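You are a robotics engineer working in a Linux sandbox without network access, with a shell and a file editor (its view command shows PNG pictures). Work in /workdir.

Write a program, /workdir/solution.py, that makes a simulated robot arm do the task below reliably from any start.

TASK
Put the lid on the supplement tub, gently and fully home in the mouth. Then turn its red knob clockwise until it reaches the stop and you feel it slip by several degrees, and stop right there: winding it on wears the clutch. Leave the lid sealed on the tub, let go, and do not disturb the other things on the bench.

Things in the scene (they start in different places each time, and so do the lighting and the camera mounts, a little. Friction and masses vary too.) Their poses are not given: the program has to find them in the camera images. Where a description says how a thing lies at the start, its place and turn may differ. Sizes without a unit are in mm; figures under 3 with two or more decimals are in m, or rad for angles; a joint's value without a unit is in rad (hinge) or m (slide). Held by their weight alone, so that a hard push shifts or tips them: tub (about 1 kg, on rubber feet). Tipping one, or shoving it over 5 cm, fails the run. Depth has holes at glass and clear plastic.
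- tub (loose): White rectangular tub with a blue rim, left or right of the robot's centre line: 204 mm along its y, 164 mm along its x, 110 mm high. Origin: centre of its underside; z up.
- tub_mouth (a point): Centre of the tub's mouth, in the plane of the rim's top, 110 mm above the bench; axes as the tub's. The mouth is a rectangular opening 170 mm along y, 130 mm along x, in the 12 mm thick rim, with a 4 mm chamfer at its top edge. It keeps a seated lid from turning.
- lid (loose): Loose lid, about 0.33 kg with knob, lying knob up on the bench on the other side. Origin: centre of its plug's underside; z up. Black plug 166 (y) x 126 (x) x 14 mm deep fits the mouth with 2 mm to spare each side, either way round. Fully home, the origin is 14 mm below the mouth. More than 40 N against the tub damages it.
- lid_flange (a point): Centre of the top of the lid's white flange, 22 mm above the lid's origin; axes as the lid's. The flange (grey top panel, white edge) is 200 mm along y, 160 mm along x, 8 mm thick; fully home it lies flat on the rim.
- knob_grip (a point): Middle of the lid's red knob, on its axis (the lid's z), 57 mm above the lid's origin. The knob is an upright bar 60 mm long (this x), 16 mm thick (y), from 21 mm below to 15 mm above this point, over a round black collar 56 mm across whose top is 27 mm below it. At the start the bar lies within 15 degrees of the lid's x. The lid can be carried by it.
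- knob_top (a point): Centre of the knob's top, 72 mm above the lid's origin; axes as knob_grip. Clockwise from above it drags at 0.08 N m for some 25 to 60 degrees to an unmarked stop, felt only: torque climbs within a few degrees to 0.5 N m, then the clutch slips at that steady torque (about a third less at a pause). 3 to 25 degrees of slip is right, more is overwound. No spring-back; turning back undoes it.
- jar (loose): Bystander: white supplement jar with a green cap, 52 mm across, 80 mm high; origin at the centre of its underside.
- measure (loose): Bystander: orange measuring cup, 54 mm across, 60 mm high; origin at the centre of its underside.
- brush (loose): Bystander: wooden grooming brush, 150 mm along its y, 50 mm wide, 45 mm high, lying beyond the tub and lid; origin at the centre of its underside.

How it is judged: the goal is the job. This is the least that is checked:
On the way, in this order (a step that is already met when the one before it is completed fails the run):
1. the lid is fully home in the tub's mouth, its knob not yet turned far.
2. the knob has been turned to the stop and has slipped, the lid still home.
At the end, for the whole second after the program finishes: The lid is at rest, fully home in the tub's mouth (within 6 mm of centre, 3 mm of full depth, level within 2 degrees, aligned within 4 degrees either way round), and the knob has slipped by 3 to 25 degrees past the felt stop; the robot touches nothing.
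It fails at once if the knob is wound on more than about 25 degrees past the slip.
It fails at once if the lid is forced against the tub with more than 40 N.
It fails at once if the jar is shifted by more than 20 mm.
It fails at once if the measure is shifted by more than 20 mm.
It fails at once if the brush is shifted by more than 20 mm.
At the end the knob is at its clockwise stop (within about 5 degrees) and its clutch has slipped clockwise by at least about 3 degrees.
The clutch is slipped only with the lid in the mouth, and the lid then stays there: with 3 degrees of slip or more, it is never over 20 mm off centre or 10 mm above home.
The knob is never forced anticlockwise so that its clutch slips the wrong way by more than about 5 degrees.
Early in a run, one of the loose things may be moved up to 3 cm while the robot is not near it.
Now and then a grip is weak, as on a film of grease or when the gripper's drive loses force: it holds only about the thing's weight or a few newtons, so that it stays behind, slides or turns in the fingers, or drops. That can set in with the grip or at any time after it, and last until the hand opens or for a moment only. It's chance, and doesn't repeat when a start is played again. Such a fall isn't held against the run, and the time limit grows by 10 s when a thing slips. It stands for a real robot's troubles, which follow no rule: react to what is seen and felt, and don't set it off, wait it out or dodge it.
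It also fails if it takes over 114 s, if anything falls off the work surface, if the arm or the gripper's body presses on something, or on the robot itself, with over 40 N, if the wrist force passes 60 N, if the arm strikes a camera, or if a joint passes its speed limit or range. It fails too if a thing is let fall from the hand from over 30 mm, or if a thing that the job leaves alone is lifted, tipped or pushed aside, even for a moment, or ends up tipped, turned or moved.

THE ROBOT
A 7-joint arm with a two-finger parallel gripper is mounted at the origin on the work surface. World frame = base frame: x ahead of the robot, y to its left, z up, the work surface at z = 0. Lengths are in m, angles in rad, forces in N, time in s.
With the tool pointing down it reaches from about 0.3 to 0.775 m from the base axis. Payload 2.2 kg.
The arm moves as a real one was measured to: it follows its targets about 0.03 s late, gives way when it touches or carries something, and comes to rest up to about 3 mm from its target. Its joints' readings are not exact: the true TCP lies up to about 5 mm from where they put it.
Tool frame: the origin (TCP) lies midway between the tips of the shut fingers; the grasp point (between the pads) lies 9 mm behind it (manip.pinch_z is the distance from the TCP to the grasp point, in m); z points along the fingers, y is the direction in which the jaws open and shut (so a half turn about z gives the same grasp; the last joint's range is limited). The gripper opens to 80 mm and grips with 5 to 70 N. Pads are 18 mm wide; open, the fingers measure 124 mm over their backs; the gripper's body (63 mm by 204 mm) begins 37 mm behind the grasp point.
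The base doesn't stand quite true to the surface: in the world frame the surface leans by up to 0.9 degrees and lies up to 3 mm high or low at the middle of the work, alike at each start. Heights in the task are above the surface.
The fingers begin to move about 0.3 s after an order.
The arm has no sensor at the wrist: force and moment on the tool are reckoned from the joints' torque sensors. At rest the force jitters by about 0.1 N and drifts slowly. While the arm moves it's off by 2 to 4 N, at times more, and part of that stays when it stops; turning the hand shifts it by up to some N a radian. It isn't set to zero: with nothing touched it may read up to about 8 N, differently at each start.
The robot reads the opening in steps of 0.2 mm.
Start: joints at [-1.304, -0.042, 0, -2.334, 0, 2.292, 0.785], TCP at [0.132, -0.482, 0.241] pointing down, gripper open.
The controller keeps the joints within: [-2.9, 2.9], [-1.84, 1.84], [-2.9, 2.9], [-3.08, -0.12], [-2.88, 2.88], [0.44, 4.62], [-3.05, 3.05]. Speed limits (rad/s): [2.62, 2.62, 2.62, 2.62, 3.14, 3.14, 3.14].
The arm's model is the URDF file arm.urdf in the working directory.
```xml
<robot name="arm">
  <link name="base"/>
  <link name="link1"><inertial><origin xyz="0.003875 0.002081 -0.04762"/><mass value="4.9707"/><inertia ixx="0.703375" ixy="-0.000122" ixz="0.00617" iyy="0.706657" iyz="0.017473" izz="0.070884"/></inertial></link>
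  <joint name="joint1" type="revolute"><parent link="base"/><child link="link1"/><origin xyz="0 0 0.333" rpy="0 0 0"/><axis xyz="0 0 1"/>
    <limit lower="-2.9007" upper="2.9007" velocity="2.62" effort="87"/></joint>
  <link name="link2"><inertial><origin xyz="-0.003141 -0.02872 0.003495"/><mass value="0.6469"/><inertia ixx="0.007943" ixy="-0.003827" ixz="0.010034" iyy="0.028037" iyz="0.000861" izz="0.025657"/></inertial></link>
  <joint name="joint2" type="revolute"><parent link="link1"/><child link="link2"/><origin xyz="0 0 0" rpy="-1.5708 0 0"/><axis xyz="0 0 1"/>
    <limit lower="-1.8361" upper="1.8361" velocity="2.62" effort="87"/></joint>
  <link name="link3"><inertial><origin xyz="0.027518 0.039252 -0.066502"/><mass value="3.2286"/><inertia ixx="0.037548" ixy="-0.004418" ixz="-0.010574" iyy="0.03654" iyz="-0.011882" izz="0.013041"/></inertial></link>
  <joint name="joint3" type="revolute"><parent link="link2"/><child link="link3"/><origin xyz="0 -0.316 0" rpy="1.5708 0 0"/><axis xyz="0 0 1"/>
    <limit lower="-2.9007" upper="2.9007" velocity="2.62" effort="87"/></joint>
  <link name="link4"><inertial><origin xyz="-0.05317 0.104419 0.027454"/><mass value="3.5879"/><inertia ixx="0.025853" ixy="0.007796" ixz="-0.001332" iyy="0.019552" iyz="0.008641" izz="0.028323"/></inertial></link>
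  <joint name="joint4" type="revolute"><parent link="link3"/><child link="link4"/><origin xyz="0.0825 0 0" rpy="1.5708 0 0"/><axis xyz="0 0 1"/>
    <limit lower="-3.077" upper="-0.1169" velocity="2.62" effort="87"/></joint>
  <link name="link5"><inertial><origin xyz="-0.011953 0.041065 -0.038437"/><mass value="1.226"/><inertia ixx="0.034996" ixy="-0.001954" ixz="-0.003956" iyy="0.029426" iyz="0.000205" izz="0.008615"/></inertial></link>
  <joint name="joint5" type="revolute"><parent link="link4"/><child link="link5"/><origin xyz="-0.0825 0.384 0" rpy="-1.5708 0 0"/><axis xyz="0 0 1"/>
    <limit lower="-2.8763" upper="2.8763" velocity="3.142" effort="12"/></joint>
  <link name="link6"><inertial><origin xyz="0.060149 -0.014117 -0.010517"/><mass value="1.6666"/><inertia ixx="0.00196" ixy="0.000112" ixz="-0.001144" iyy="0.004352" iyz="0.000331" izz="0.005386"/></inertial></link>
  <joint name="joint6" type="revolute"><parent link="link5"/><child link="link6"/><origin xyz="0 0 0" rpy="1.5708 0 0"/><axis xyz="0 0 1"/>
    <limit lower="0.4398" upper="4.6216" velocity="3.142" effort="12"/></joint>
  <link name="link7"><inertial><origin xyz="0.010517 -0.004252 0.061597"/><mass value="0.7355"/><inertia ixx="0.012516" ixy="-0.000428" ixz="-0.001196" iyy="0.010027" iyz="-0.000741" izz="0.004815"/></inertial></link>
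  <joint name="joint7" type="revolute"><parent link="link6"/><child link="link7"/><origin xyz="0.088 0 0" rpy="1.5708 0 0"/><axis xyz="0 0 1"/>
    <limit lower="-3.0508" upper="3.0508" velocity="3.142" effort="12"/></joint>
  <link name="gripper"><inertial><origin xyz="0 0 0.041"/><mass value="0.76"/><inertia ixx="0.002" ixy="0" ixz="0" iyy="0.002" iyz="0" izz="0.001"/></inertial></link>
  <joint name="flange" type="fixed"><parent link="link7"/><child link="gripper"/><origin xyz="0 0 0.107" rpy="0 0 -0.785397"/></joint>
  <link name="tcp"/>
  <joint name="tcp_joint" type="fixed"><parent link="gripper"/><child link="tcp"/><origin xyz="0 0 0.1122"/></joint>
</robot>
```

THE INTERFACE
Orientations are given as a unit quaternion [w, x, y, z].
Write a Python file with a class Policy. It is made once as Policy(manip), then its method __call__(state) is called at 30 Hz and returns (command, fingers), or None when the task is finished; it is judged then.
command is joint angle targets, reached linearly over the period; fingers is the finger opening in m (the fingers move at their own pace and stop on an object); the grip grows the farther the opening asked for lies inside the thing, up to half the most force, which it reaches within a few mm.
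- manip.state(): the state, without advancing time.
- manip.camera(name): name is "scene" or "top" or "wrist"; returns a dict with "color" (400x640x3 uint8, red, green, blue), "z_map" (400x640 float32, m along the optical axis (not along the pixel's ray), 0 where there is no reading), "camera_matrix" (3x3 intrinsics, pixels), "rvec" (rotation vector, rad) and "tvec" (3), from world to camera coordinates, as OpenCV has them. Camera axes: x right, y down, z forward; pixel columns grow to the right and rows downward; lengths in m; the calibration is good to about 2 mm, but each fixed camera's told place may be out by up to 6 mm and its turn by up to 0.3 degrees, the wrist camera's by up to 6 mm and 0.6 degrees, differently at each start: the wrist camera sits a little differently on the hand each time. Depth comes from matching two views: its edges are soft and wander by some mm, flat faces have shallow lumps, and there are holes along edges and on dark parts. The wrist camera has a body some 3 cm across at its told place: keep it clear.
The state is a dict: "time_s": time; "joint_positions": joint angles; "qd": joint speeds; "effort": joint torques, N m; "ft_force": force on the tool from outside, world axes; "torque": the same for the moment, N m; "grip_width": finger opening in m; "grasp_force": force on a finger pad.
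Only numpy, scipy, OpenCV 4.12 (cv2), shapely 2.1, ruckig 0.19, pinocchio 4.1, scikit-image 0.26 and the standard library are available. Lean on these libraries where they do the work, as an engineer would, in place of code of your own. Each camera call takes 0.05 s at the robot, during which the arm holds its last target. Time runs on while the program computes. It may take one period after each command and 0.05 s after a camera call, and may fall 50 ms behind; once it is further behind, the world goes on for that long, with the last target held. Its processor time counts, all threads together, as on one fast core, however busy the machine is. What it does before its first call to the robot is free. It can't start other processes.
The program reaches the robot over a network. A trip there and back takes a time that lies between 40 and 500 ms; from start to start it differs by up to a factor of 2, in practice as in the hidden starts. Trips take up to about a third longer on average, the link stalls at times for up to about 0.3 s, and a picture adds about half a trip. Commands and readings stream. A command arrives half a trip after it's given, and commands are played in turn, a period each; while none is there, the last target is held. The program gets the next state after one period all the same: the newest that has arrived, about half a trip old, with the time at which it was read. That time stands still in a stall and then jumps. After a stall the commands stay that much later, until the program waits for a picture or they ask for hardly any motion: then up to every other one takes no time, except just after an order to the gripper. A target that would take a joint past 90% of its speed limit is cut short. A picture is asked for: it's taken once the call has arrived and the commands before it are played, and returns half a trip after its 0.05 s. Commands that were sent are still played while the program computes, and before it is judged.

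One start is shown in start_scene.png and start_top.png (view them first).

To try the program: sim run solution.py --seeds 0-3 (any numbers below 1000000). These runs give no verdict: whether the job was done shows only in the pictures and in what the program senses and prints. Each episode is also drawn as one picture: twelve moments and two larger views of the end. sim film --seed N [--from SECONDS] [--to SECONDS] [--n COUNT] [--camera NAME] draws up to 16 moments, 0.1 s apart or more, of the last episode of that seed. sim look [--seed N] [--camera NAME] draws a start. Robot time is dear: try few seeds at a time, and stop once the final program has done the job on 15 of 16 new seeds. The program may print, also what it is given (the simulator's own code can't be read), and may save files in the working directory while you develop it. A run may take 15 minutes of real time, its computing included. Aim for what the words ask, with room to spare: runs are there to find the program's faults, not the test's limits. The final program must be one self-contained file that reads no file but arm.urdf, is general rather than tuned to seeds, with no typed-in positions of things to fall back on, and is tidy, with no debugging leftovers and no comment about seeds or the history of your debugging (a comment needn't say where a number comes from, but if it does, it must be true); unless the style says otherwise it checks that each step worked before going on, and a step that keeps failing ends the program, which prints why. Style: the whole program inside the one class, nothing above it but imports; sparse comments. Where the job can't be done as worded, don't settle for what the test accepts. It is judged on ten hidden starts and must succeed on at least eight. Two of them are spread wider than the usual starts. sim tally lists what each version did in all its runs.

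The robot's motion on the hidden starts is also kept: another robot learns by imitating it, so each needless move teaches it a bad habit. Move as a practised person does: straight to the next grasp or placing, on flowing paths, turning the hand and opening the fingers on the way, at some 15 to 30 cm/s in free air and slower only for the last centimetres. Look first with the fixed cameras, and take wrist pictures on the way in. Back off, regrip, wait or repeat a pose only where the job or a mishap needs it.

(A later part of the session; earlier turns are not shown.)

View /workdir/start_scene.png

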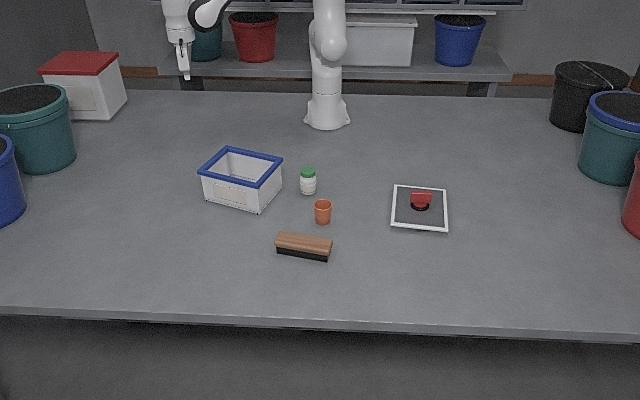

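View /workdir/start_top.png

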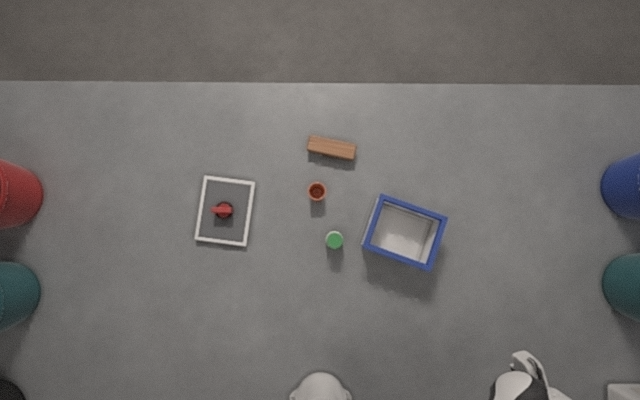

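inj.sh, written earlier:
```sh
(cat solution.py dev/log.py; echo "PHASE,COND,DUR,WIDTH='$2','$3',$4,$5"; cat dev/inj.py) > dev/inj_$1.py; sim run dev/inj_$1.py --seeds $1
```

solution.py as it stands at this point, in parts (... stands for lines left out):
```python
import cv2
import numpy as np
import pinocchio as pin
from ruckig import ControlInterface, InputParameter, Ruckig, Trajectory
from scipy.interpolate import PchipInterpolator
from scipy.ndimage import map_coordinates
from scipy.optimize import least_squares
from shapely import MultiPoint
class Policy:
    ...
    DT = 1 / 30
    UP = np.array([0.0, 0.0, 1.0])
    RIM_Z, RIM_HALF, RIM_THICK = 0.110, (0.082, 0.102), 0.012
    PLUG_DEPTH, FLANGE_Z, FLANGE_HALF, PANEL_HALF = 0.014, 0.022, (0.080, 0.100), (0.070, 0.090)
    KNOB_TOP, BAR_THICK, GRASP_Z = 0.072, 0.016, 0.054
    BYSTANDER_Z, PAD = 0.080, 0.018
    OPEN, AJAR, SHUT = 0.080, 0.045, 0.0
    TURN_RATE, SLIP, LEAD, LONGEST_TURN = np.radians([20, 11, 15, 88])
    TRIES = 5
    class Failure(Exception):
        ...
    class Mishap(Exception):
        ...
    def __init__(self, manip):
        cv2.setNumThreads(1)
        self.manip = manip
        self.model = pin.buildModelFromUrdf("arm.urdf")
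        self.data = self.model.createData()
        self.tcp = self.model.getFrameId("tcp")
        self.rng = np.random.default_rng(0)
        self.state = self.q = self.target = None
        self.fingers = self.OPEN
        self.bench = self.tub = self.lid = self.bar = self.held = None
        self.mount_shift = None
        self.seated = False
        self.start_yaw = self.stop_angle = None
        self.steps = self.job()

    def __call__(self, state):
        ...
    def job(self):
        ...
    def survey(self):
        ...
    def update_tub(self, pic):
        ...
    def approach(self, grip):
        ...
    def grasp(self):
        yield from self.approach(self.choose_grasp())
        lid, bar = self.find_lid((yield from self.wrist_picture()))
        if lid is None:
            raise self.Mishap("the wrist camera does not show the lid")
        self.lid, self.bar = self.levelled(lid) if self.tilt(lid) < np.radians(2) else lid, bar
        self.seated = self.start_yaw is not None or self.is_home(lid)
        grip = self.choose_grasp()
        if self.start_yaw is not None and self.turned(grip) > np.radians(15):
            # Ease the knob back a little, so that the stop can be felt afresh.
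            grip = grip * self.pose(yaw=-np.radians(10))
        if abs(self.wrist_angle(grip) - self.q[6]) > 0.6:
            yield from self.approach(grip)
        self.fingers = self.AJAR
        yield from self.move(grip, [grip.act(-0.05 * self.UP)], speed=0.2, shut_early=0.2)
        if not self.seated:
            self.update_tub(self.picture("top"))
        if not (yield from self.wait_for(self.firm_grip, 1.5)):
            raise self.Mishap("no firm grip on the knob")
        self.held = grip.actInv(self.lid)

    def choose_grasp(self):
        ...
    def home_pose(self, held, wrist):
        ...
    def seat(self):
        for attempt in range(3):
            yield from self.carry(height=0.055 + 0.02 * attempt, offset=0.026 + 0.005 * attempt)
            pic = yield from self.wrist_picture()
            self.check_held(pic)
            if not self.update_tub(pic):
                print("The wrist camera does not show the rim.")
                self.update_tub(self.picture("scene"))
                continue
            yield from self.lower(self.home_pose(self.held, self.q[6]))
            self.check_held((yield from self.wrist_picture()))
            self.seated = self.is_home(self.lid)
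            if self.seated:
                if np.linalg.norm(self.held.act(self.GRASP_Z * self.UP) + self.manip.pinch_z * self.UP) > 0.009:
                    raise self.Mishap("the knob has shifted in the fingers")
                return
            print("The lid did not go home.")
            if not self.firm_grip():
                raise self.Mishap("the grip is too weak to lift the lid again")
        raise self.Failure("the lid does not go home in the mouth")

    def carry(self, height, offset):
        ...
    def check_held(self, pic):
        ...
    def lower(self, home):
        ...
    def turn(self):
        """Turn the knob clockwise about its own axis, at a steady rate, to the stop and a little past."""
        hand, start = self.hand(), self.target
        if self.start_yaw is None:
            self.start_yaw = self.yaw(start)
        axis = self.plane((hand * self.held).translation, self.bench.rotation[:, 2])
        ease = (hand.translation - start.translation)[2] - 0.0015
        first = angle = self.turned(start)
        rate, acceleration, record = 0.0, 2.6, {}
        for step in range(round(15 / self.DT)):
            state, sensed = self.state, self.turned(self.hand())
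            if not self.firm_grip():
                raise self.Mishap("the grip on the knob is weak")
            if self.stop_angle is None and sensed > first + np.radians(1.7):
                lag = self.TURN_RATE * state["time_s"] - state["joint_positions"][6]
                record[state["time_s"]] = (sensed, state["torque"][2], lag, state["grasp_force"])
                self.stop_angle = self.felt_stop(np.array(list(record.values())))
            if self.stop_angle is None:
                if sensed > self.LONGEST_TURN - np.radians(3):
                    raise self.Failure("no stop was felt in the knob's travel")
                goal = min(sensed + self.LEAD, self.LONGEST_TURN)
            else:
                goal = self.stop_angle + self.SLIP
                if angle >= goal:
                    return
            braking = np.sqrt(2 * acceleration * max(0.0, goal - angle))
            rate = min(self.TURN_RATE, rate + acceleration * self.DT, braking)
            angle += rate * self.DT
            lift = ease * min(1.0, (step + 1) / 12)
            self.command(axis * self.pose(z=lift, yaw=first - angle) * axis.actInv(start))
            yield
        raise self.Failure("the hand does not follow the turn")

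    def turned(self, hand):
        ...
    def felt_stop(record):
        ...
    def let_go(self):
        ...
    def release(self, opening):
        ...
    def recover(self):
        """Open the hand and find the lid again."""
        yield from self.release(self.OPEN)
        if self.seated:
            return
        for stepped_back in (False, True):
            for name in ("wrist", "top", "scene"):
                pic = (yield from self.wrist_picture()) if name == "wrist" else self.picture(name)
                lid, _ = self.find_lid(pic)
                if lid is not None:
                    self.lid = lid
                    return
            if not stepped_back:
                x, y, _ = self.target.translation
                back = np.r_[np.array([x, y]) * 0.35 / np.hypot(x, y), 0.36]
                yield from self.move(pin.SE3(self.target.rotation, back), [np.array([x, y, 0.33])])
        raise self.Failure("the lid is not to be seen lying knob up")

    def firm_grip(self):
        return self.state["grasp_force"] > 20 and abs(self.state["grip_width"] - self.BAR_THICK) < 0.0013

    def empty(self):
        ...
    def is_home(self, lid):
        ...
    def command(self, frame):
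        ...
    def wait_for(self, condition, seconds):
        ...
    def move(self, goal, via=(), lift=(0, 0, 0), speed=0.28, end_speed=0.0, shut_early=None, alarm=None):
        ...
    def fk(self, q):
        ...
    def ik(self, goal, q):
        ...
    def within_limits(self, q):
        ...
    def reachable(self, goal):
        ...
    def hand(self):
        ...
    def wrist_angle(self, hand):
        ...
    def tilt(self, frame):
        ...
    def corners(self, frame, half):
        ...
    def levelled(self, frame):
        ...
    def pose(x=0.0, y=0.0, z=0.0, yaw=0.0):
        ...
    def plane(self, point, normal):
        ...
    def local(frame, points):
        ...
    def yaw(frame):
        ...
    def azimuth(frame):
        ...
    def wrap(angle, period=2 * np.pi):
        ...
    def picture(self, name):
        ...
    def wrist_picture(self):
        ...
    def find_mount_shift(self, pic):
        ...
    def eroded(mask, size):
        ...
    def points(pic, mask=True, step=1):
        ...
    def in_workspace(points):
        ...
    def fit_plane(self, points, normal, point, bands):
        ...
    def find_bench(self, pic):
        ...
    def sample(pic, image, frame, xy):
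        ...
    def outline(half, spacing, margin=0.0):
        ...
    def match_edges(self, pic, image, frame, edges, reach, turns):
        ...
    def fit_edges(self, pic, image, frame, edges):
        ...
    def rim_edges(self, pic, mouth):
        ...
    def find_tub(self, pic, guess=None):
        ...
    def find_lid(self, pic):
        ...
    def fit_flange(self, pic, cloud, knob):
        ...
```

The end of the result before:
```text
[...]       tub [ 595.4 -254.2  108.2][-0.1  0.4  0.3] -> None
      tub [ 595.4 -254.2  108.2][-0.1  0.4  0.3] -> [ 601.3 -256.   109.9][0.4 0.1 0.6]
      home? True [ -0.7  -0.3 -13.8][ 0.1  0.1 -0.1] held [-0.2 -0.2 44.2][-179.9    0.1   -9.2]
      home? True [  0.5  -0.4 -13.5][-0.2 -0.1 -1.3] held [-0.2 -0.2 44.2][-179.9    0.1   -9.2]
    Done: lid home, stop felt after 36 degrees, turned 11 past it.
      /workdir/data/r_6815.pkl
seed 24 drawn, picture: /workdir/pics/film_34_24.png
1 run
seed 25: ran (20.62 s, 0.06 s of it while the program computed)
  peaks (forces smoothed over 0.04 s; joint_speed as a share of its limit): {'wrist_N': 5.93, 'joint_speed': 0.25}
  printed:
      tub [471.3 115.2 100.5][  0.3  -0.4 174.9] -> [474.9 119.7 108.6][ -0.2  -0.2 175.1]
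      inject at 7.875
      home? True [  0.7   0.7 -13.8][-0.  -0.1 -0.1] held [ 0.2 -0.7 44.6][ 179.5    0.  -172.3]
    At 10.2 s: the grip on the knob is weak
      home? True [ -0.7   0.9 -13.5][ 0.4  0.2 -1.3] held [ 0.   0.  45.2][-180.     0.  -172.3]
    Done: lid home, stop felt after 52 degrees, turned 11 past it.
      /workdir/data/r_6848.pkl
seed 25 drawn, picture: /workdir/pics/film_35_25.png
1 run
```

```bash
cd /workdir; python dev/plot.py data/r_6286.pkl 10 22; cp pics/plot.png pics/plot0.png; cp pics/w.png pics/w0.png; python dev/plot.py data/r_5953.pkl 11 26
```

View /workdir/pics/plot.png

View /workdir/pics/plot0.png

View /workdir/pics/w.png

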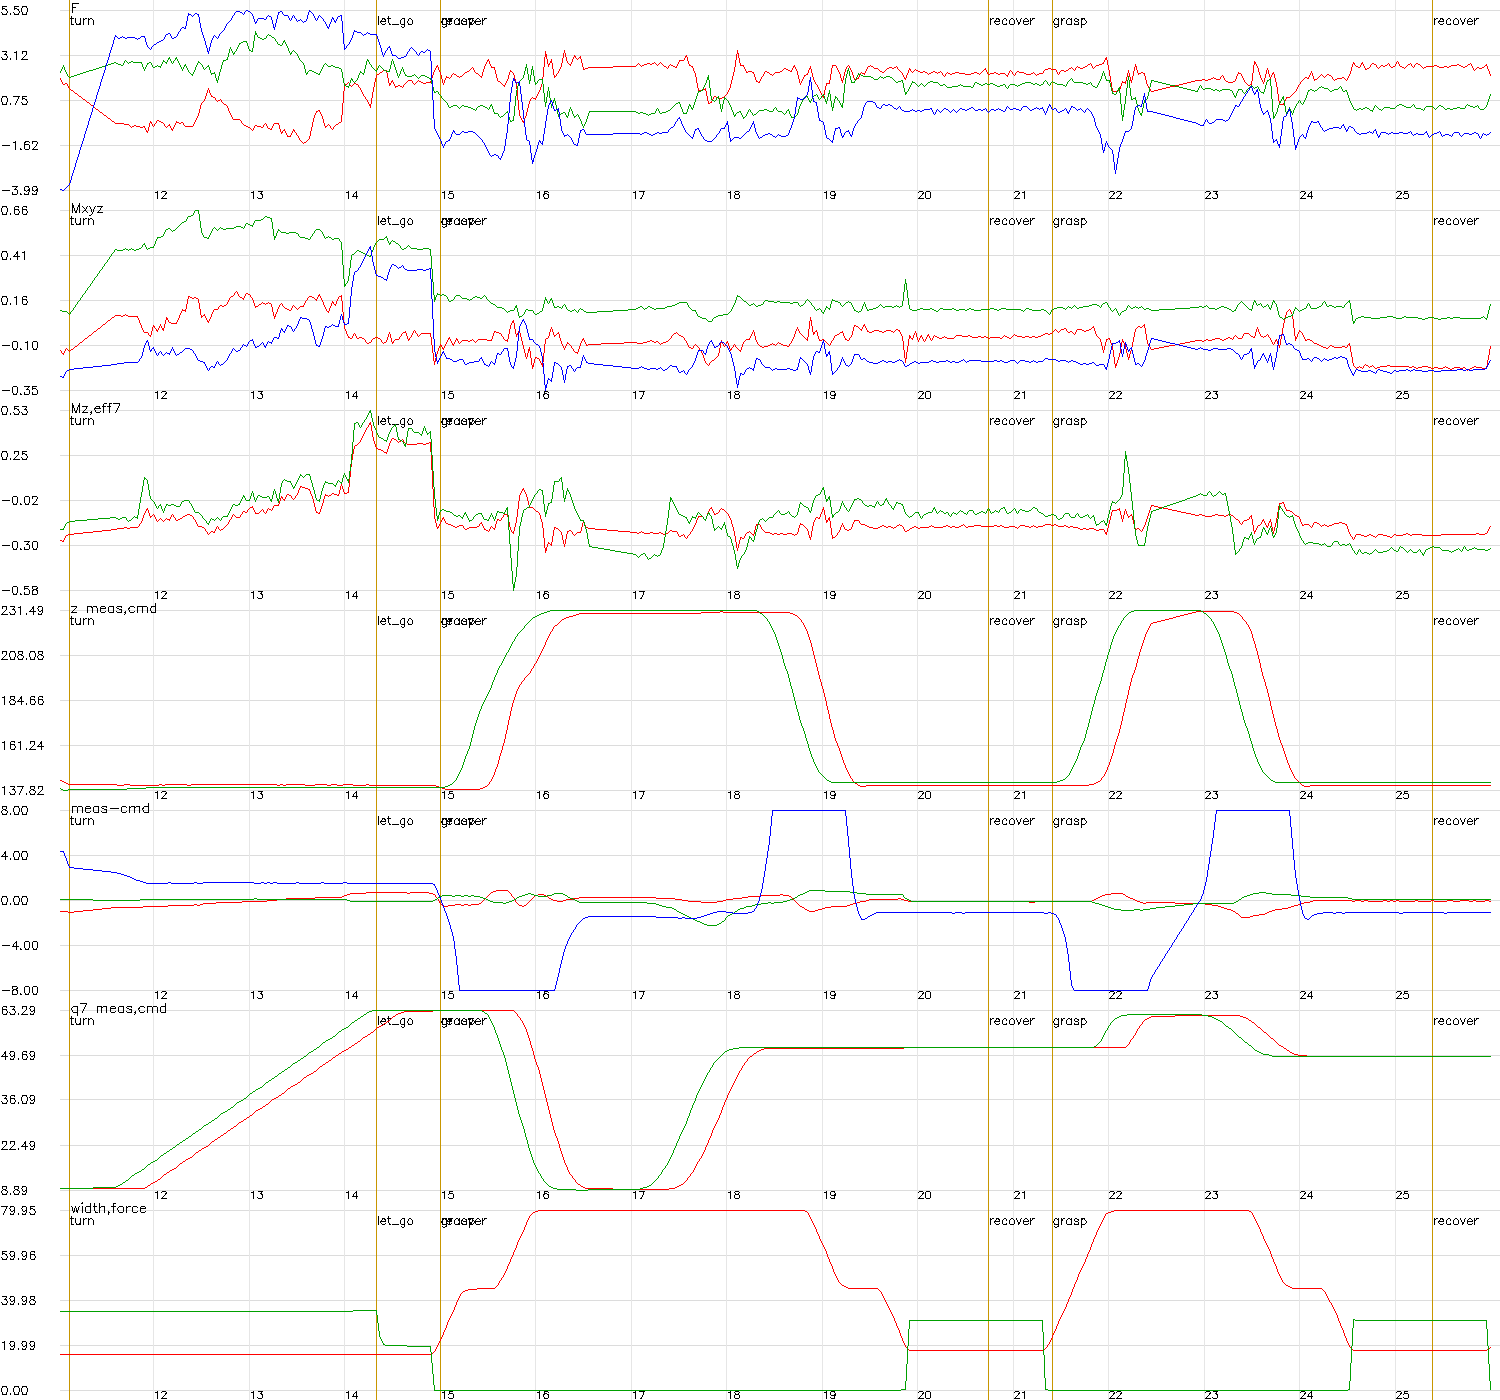

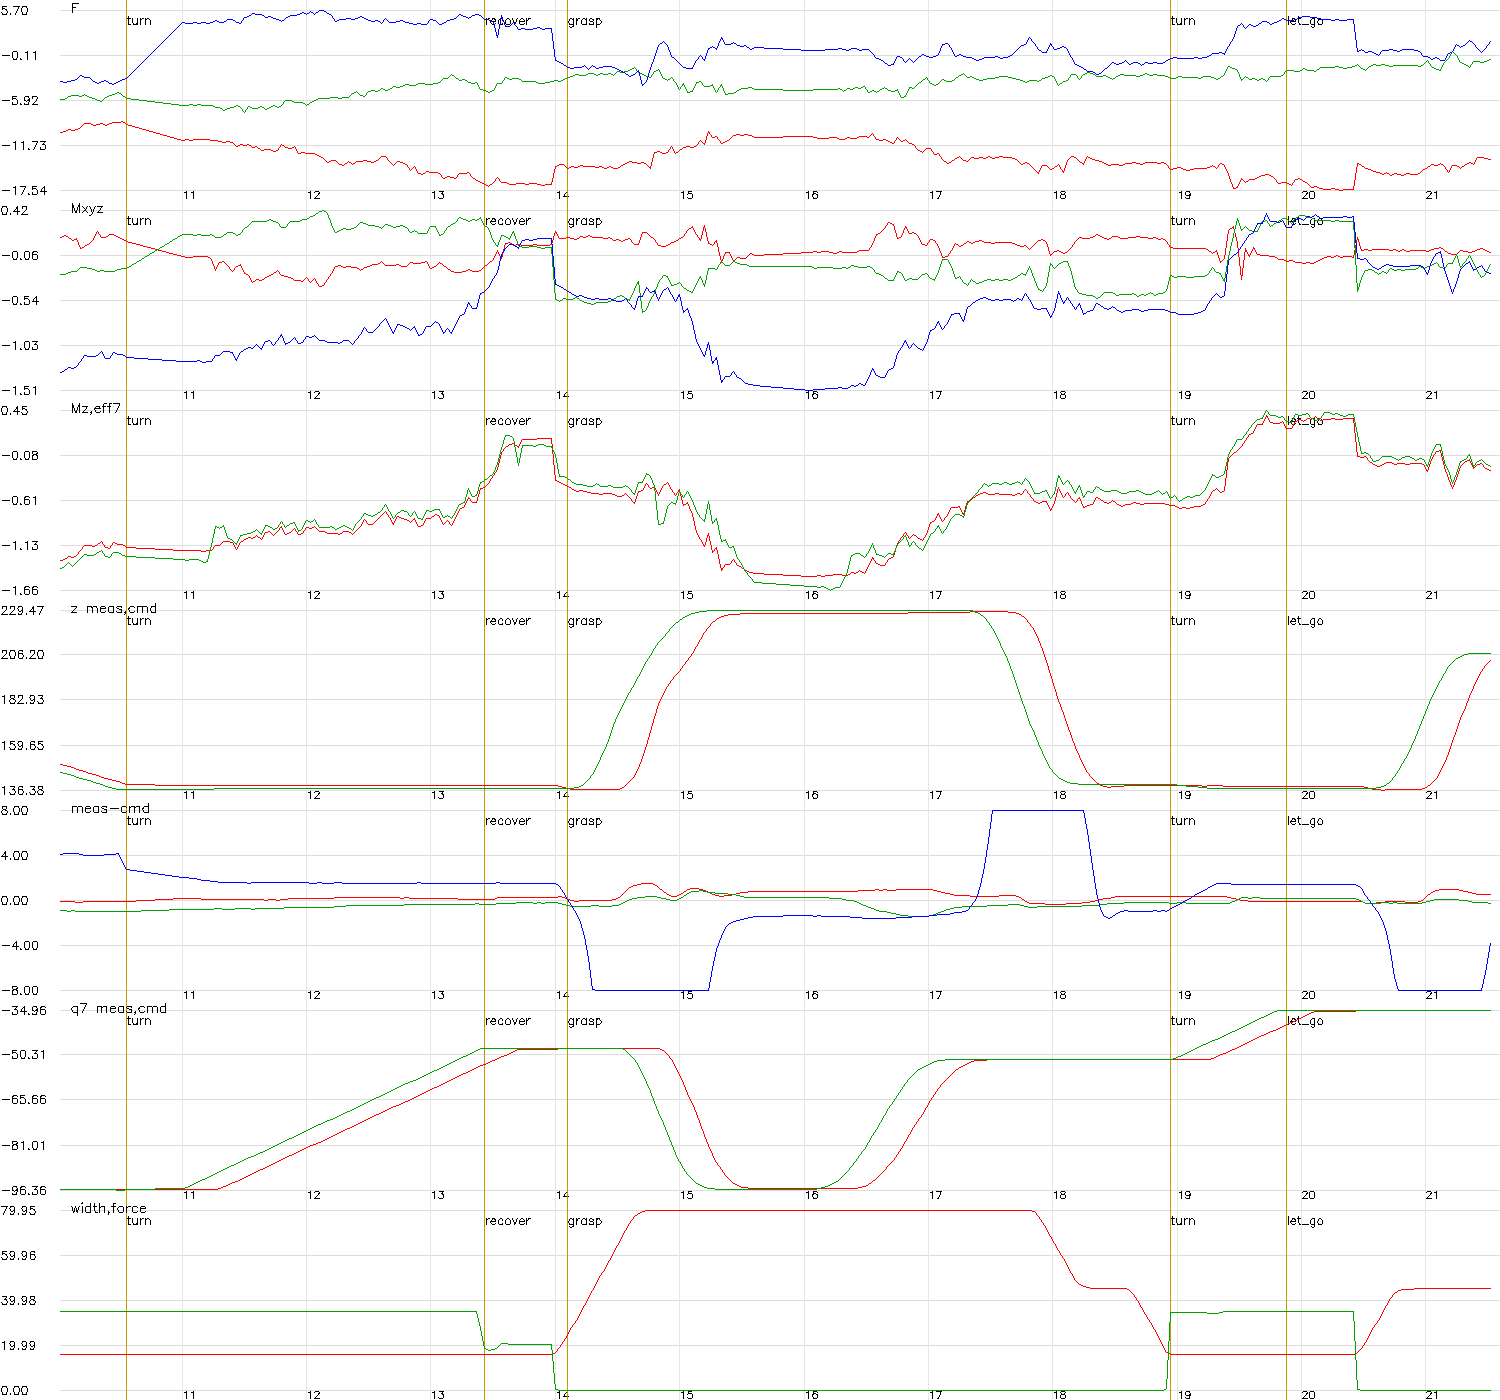

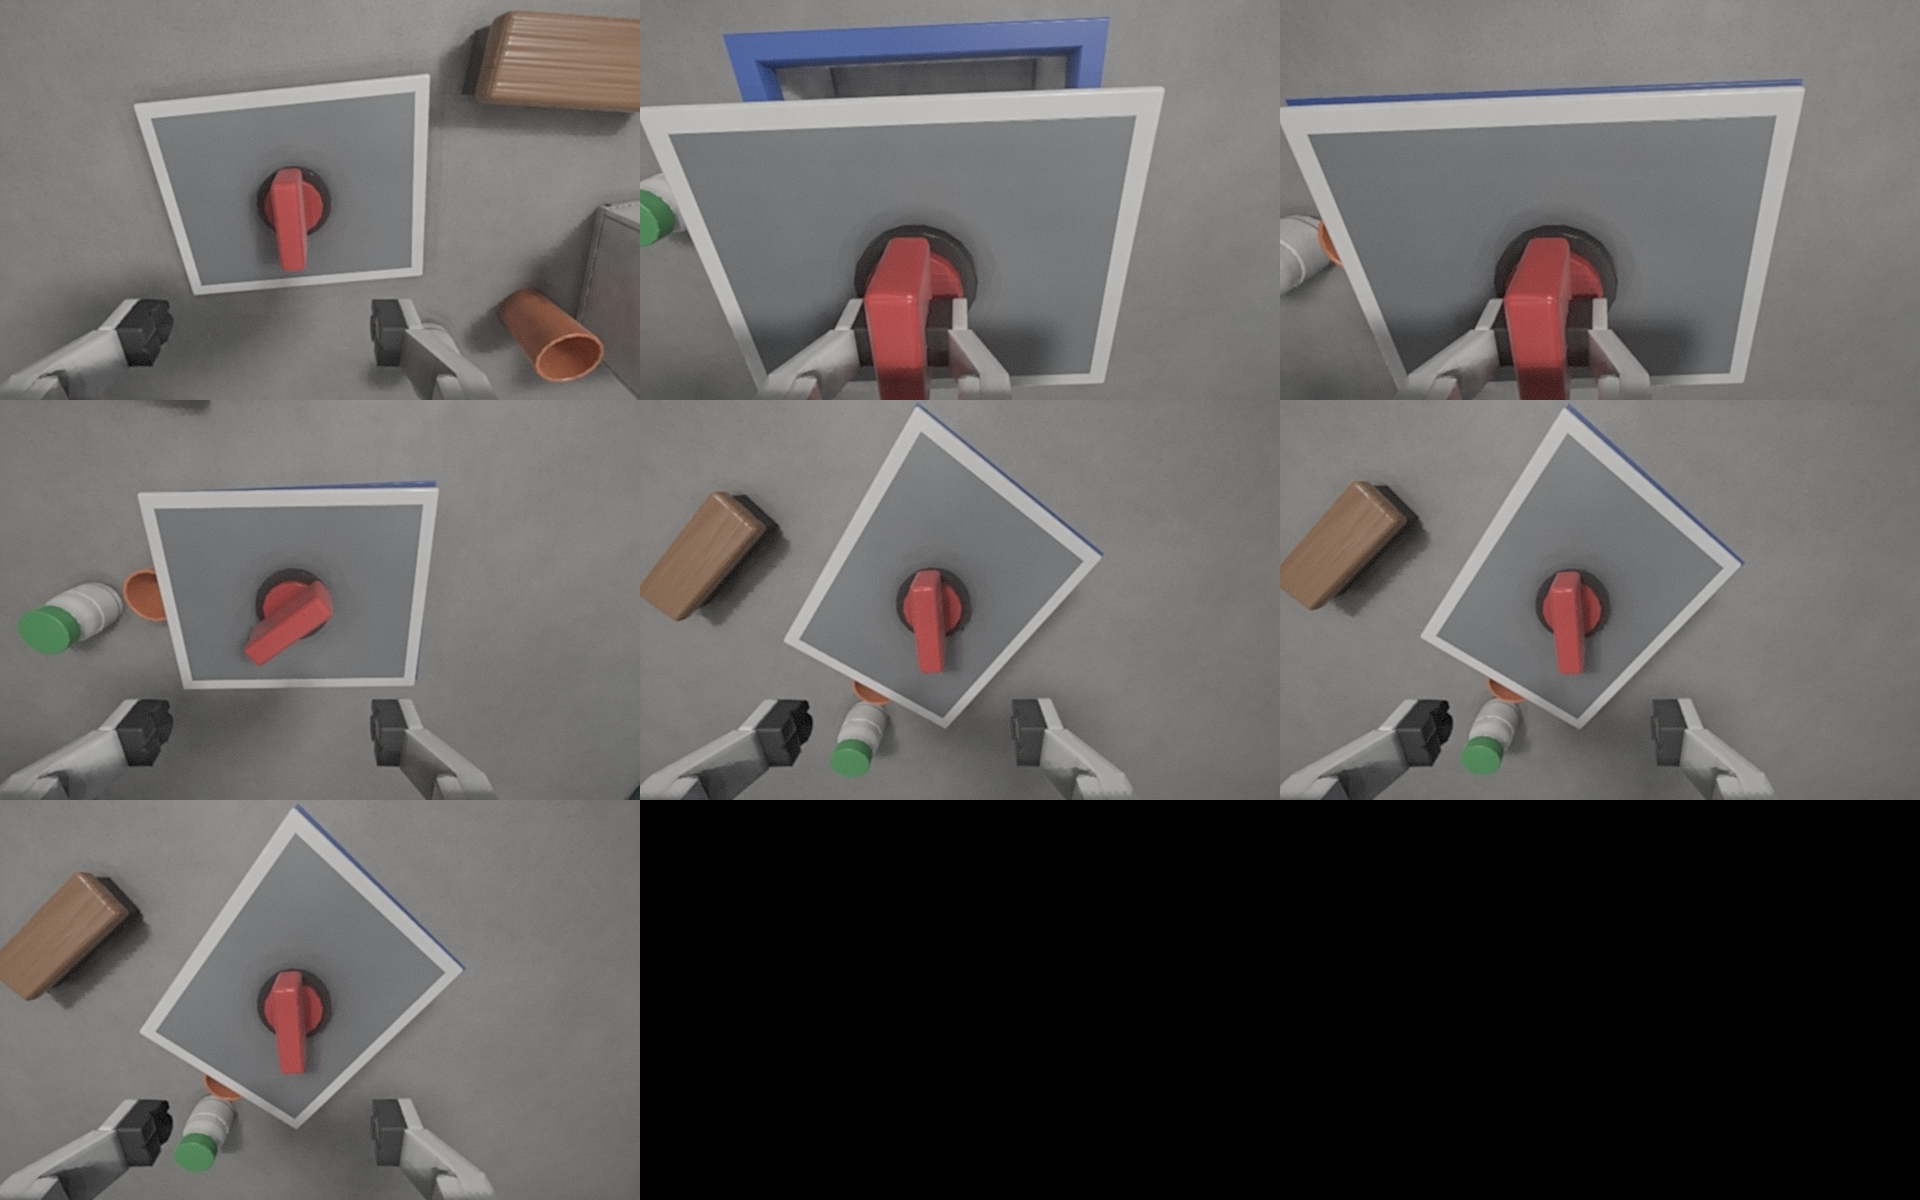

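```bash
cd /workdir; python - <<'E'
s=open('solution.py').read()
def rep(a,b):
    global s
    assert s.count(a)==1,(a,s.count(a)); s=s.replace(a,b)
rep("""        if self.start_yaw is not None and self.turned(grip) > np.radians(15):
            # Ease the knob back a little, so that the stop can be felt afresh.
            grip = grip * self.pose(yaw=-np.radians(10))
""","")
rep("""        hand, start = self.hand(), self.target
        if self.start_yaw is None:
            self.start_yaw = self.yaw(start)
        axis = self.plane((hand * self.held).translation, self.bench.rotation[:, 2])
        ease = (hand.translation - start.translation)[2] - 0.0015
        first = angle = self.turned(start)
""","""        if self.start_yaw is None:
            self.start_yaw = self.yaw(self.target)
        axis = self.plane((self.hand() * self.held).translation, self.bench.rotation[:, 2])
        if self.turned(self.target) > np.radians(15):
            # After a regrip the knob may be at its stop already: ease it back, to feel the stop afresh.
            yield from self.move(axis * self.pose(yaw=np.radians(9)) * axis.actInv(self.target))
            yield from self.wait_for(lambda: self.turned(self.hand()) < self.turned(self.target) + np.radians(1), 2)
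        start, self.snug = self.target, min(self.snug, self.state["grip_width"])
        ease = (self.hand().translation - start.translation)[2] - 0.0015
        first = angle = self.turned(start)
""")
rep("""        return self.state["grasp_force"] > 20 and abs(self.state["grip_width"] - self.BAR_THICK) < 0.0013""",
"""        width = self.state["grip_width"]
        return self.state["grasp_force"] > 15 and self.BAR_THICK - 0.0015 < width < self.snug + 0.0011""")
rep("""        self.fingers = self.AJAR
""","""        self.fingers, self.snug = self.AJAR, self.BAR_THICK + 0.001
""")
rep("""        self.fingers = self.OPEN
""","""        self.fingers, self.snug = self.OPEN, self.BAR_THICK
""")
rep("""        if self.seated:
            return
        for stepped""","""        if self.seated:
            self.bar = self.yaw(self.lid.actInv(self.target))
            return
        for stepped""")
open('solution.py','w').write(s)
E
sh dev/inj.sh 23 turn 'n>=53' 300 0.01595; sh dev/inj.sh 14 turn 'n>=59' 300 0.01595;  python dev/plot.py data/r_5953.pkl 11 26; cp pics/plot.png pics/plot0.png; python dev/plot.py data/r_6286.pkl 10 24
```

View /workdir/pics/plot.png

```text
seed 23: ran (22.54 s, 0.06 s of it while the program computed)
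  peaks (forces smoothed over 0.04 s; joint_speed as a share of its limit): {'wrist_N': 5.88, 'joint_speed': 0.45}
  printed:
      tub [606.9 266.  110.4][  0.3  -0.1 164.2] -> [604.1 274.5 107.9][ -0.   -0.3 164.7]
      home? True [ -0.4   0.8 -14. ][ 0.   0.  -0.1] held [ 0.3 -0.  44.6][179.8  -0.3   0.6]
      inject at 12.6917
    At 13.4 s: the grip on the knob is weak
      home? True [  0.2   0.  -13.7][ 0.4  0.1 -1.3] held [ 0.  -0.  45.2][-180.     0.   -45.9]
    Done: lid home, stop felt after 47 degrees, turned 11 past it.
      /workdir/data/r_6286.pkl
seed 23 drawn, picture: /workdir/pics/film_36_23.png
1 run
seed 14: ran (23.19 s, 0.05 s of it while the program computed)
  peaks (forces smoothed over 0.04 s; joint_speed as a share of its limit): {'wrist_N': 6.05, 'joint_speed': 0.29}
  printed:
      tub [ 596.7 -258.8  111.1][-0.2  0.3 14.7] -> [ 600.1 -258.1  109.9][ 0.4  0.1 14.7]
      home? True [ -0.8   0.2 -13.8][0. 0. 0.] held [ 0.2 -0.7 44.3][-179.4    0.    -2.2]
      inject at 13.5
    At 14.3 s: the grip on the knob is weak
      home? True [  0.9   0.5 -13.7][-0.2 -0.1 -1. ] held [-0.   0.  45.2][180.    0.  -50.7]
    Done: lid home, stop felt after 43 degrees, turned 11 past it.
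      /workdir/data/r_5953.pkl
seed 14 drawn, picture: /workdir/pics/film_37_14.png
1 run
```

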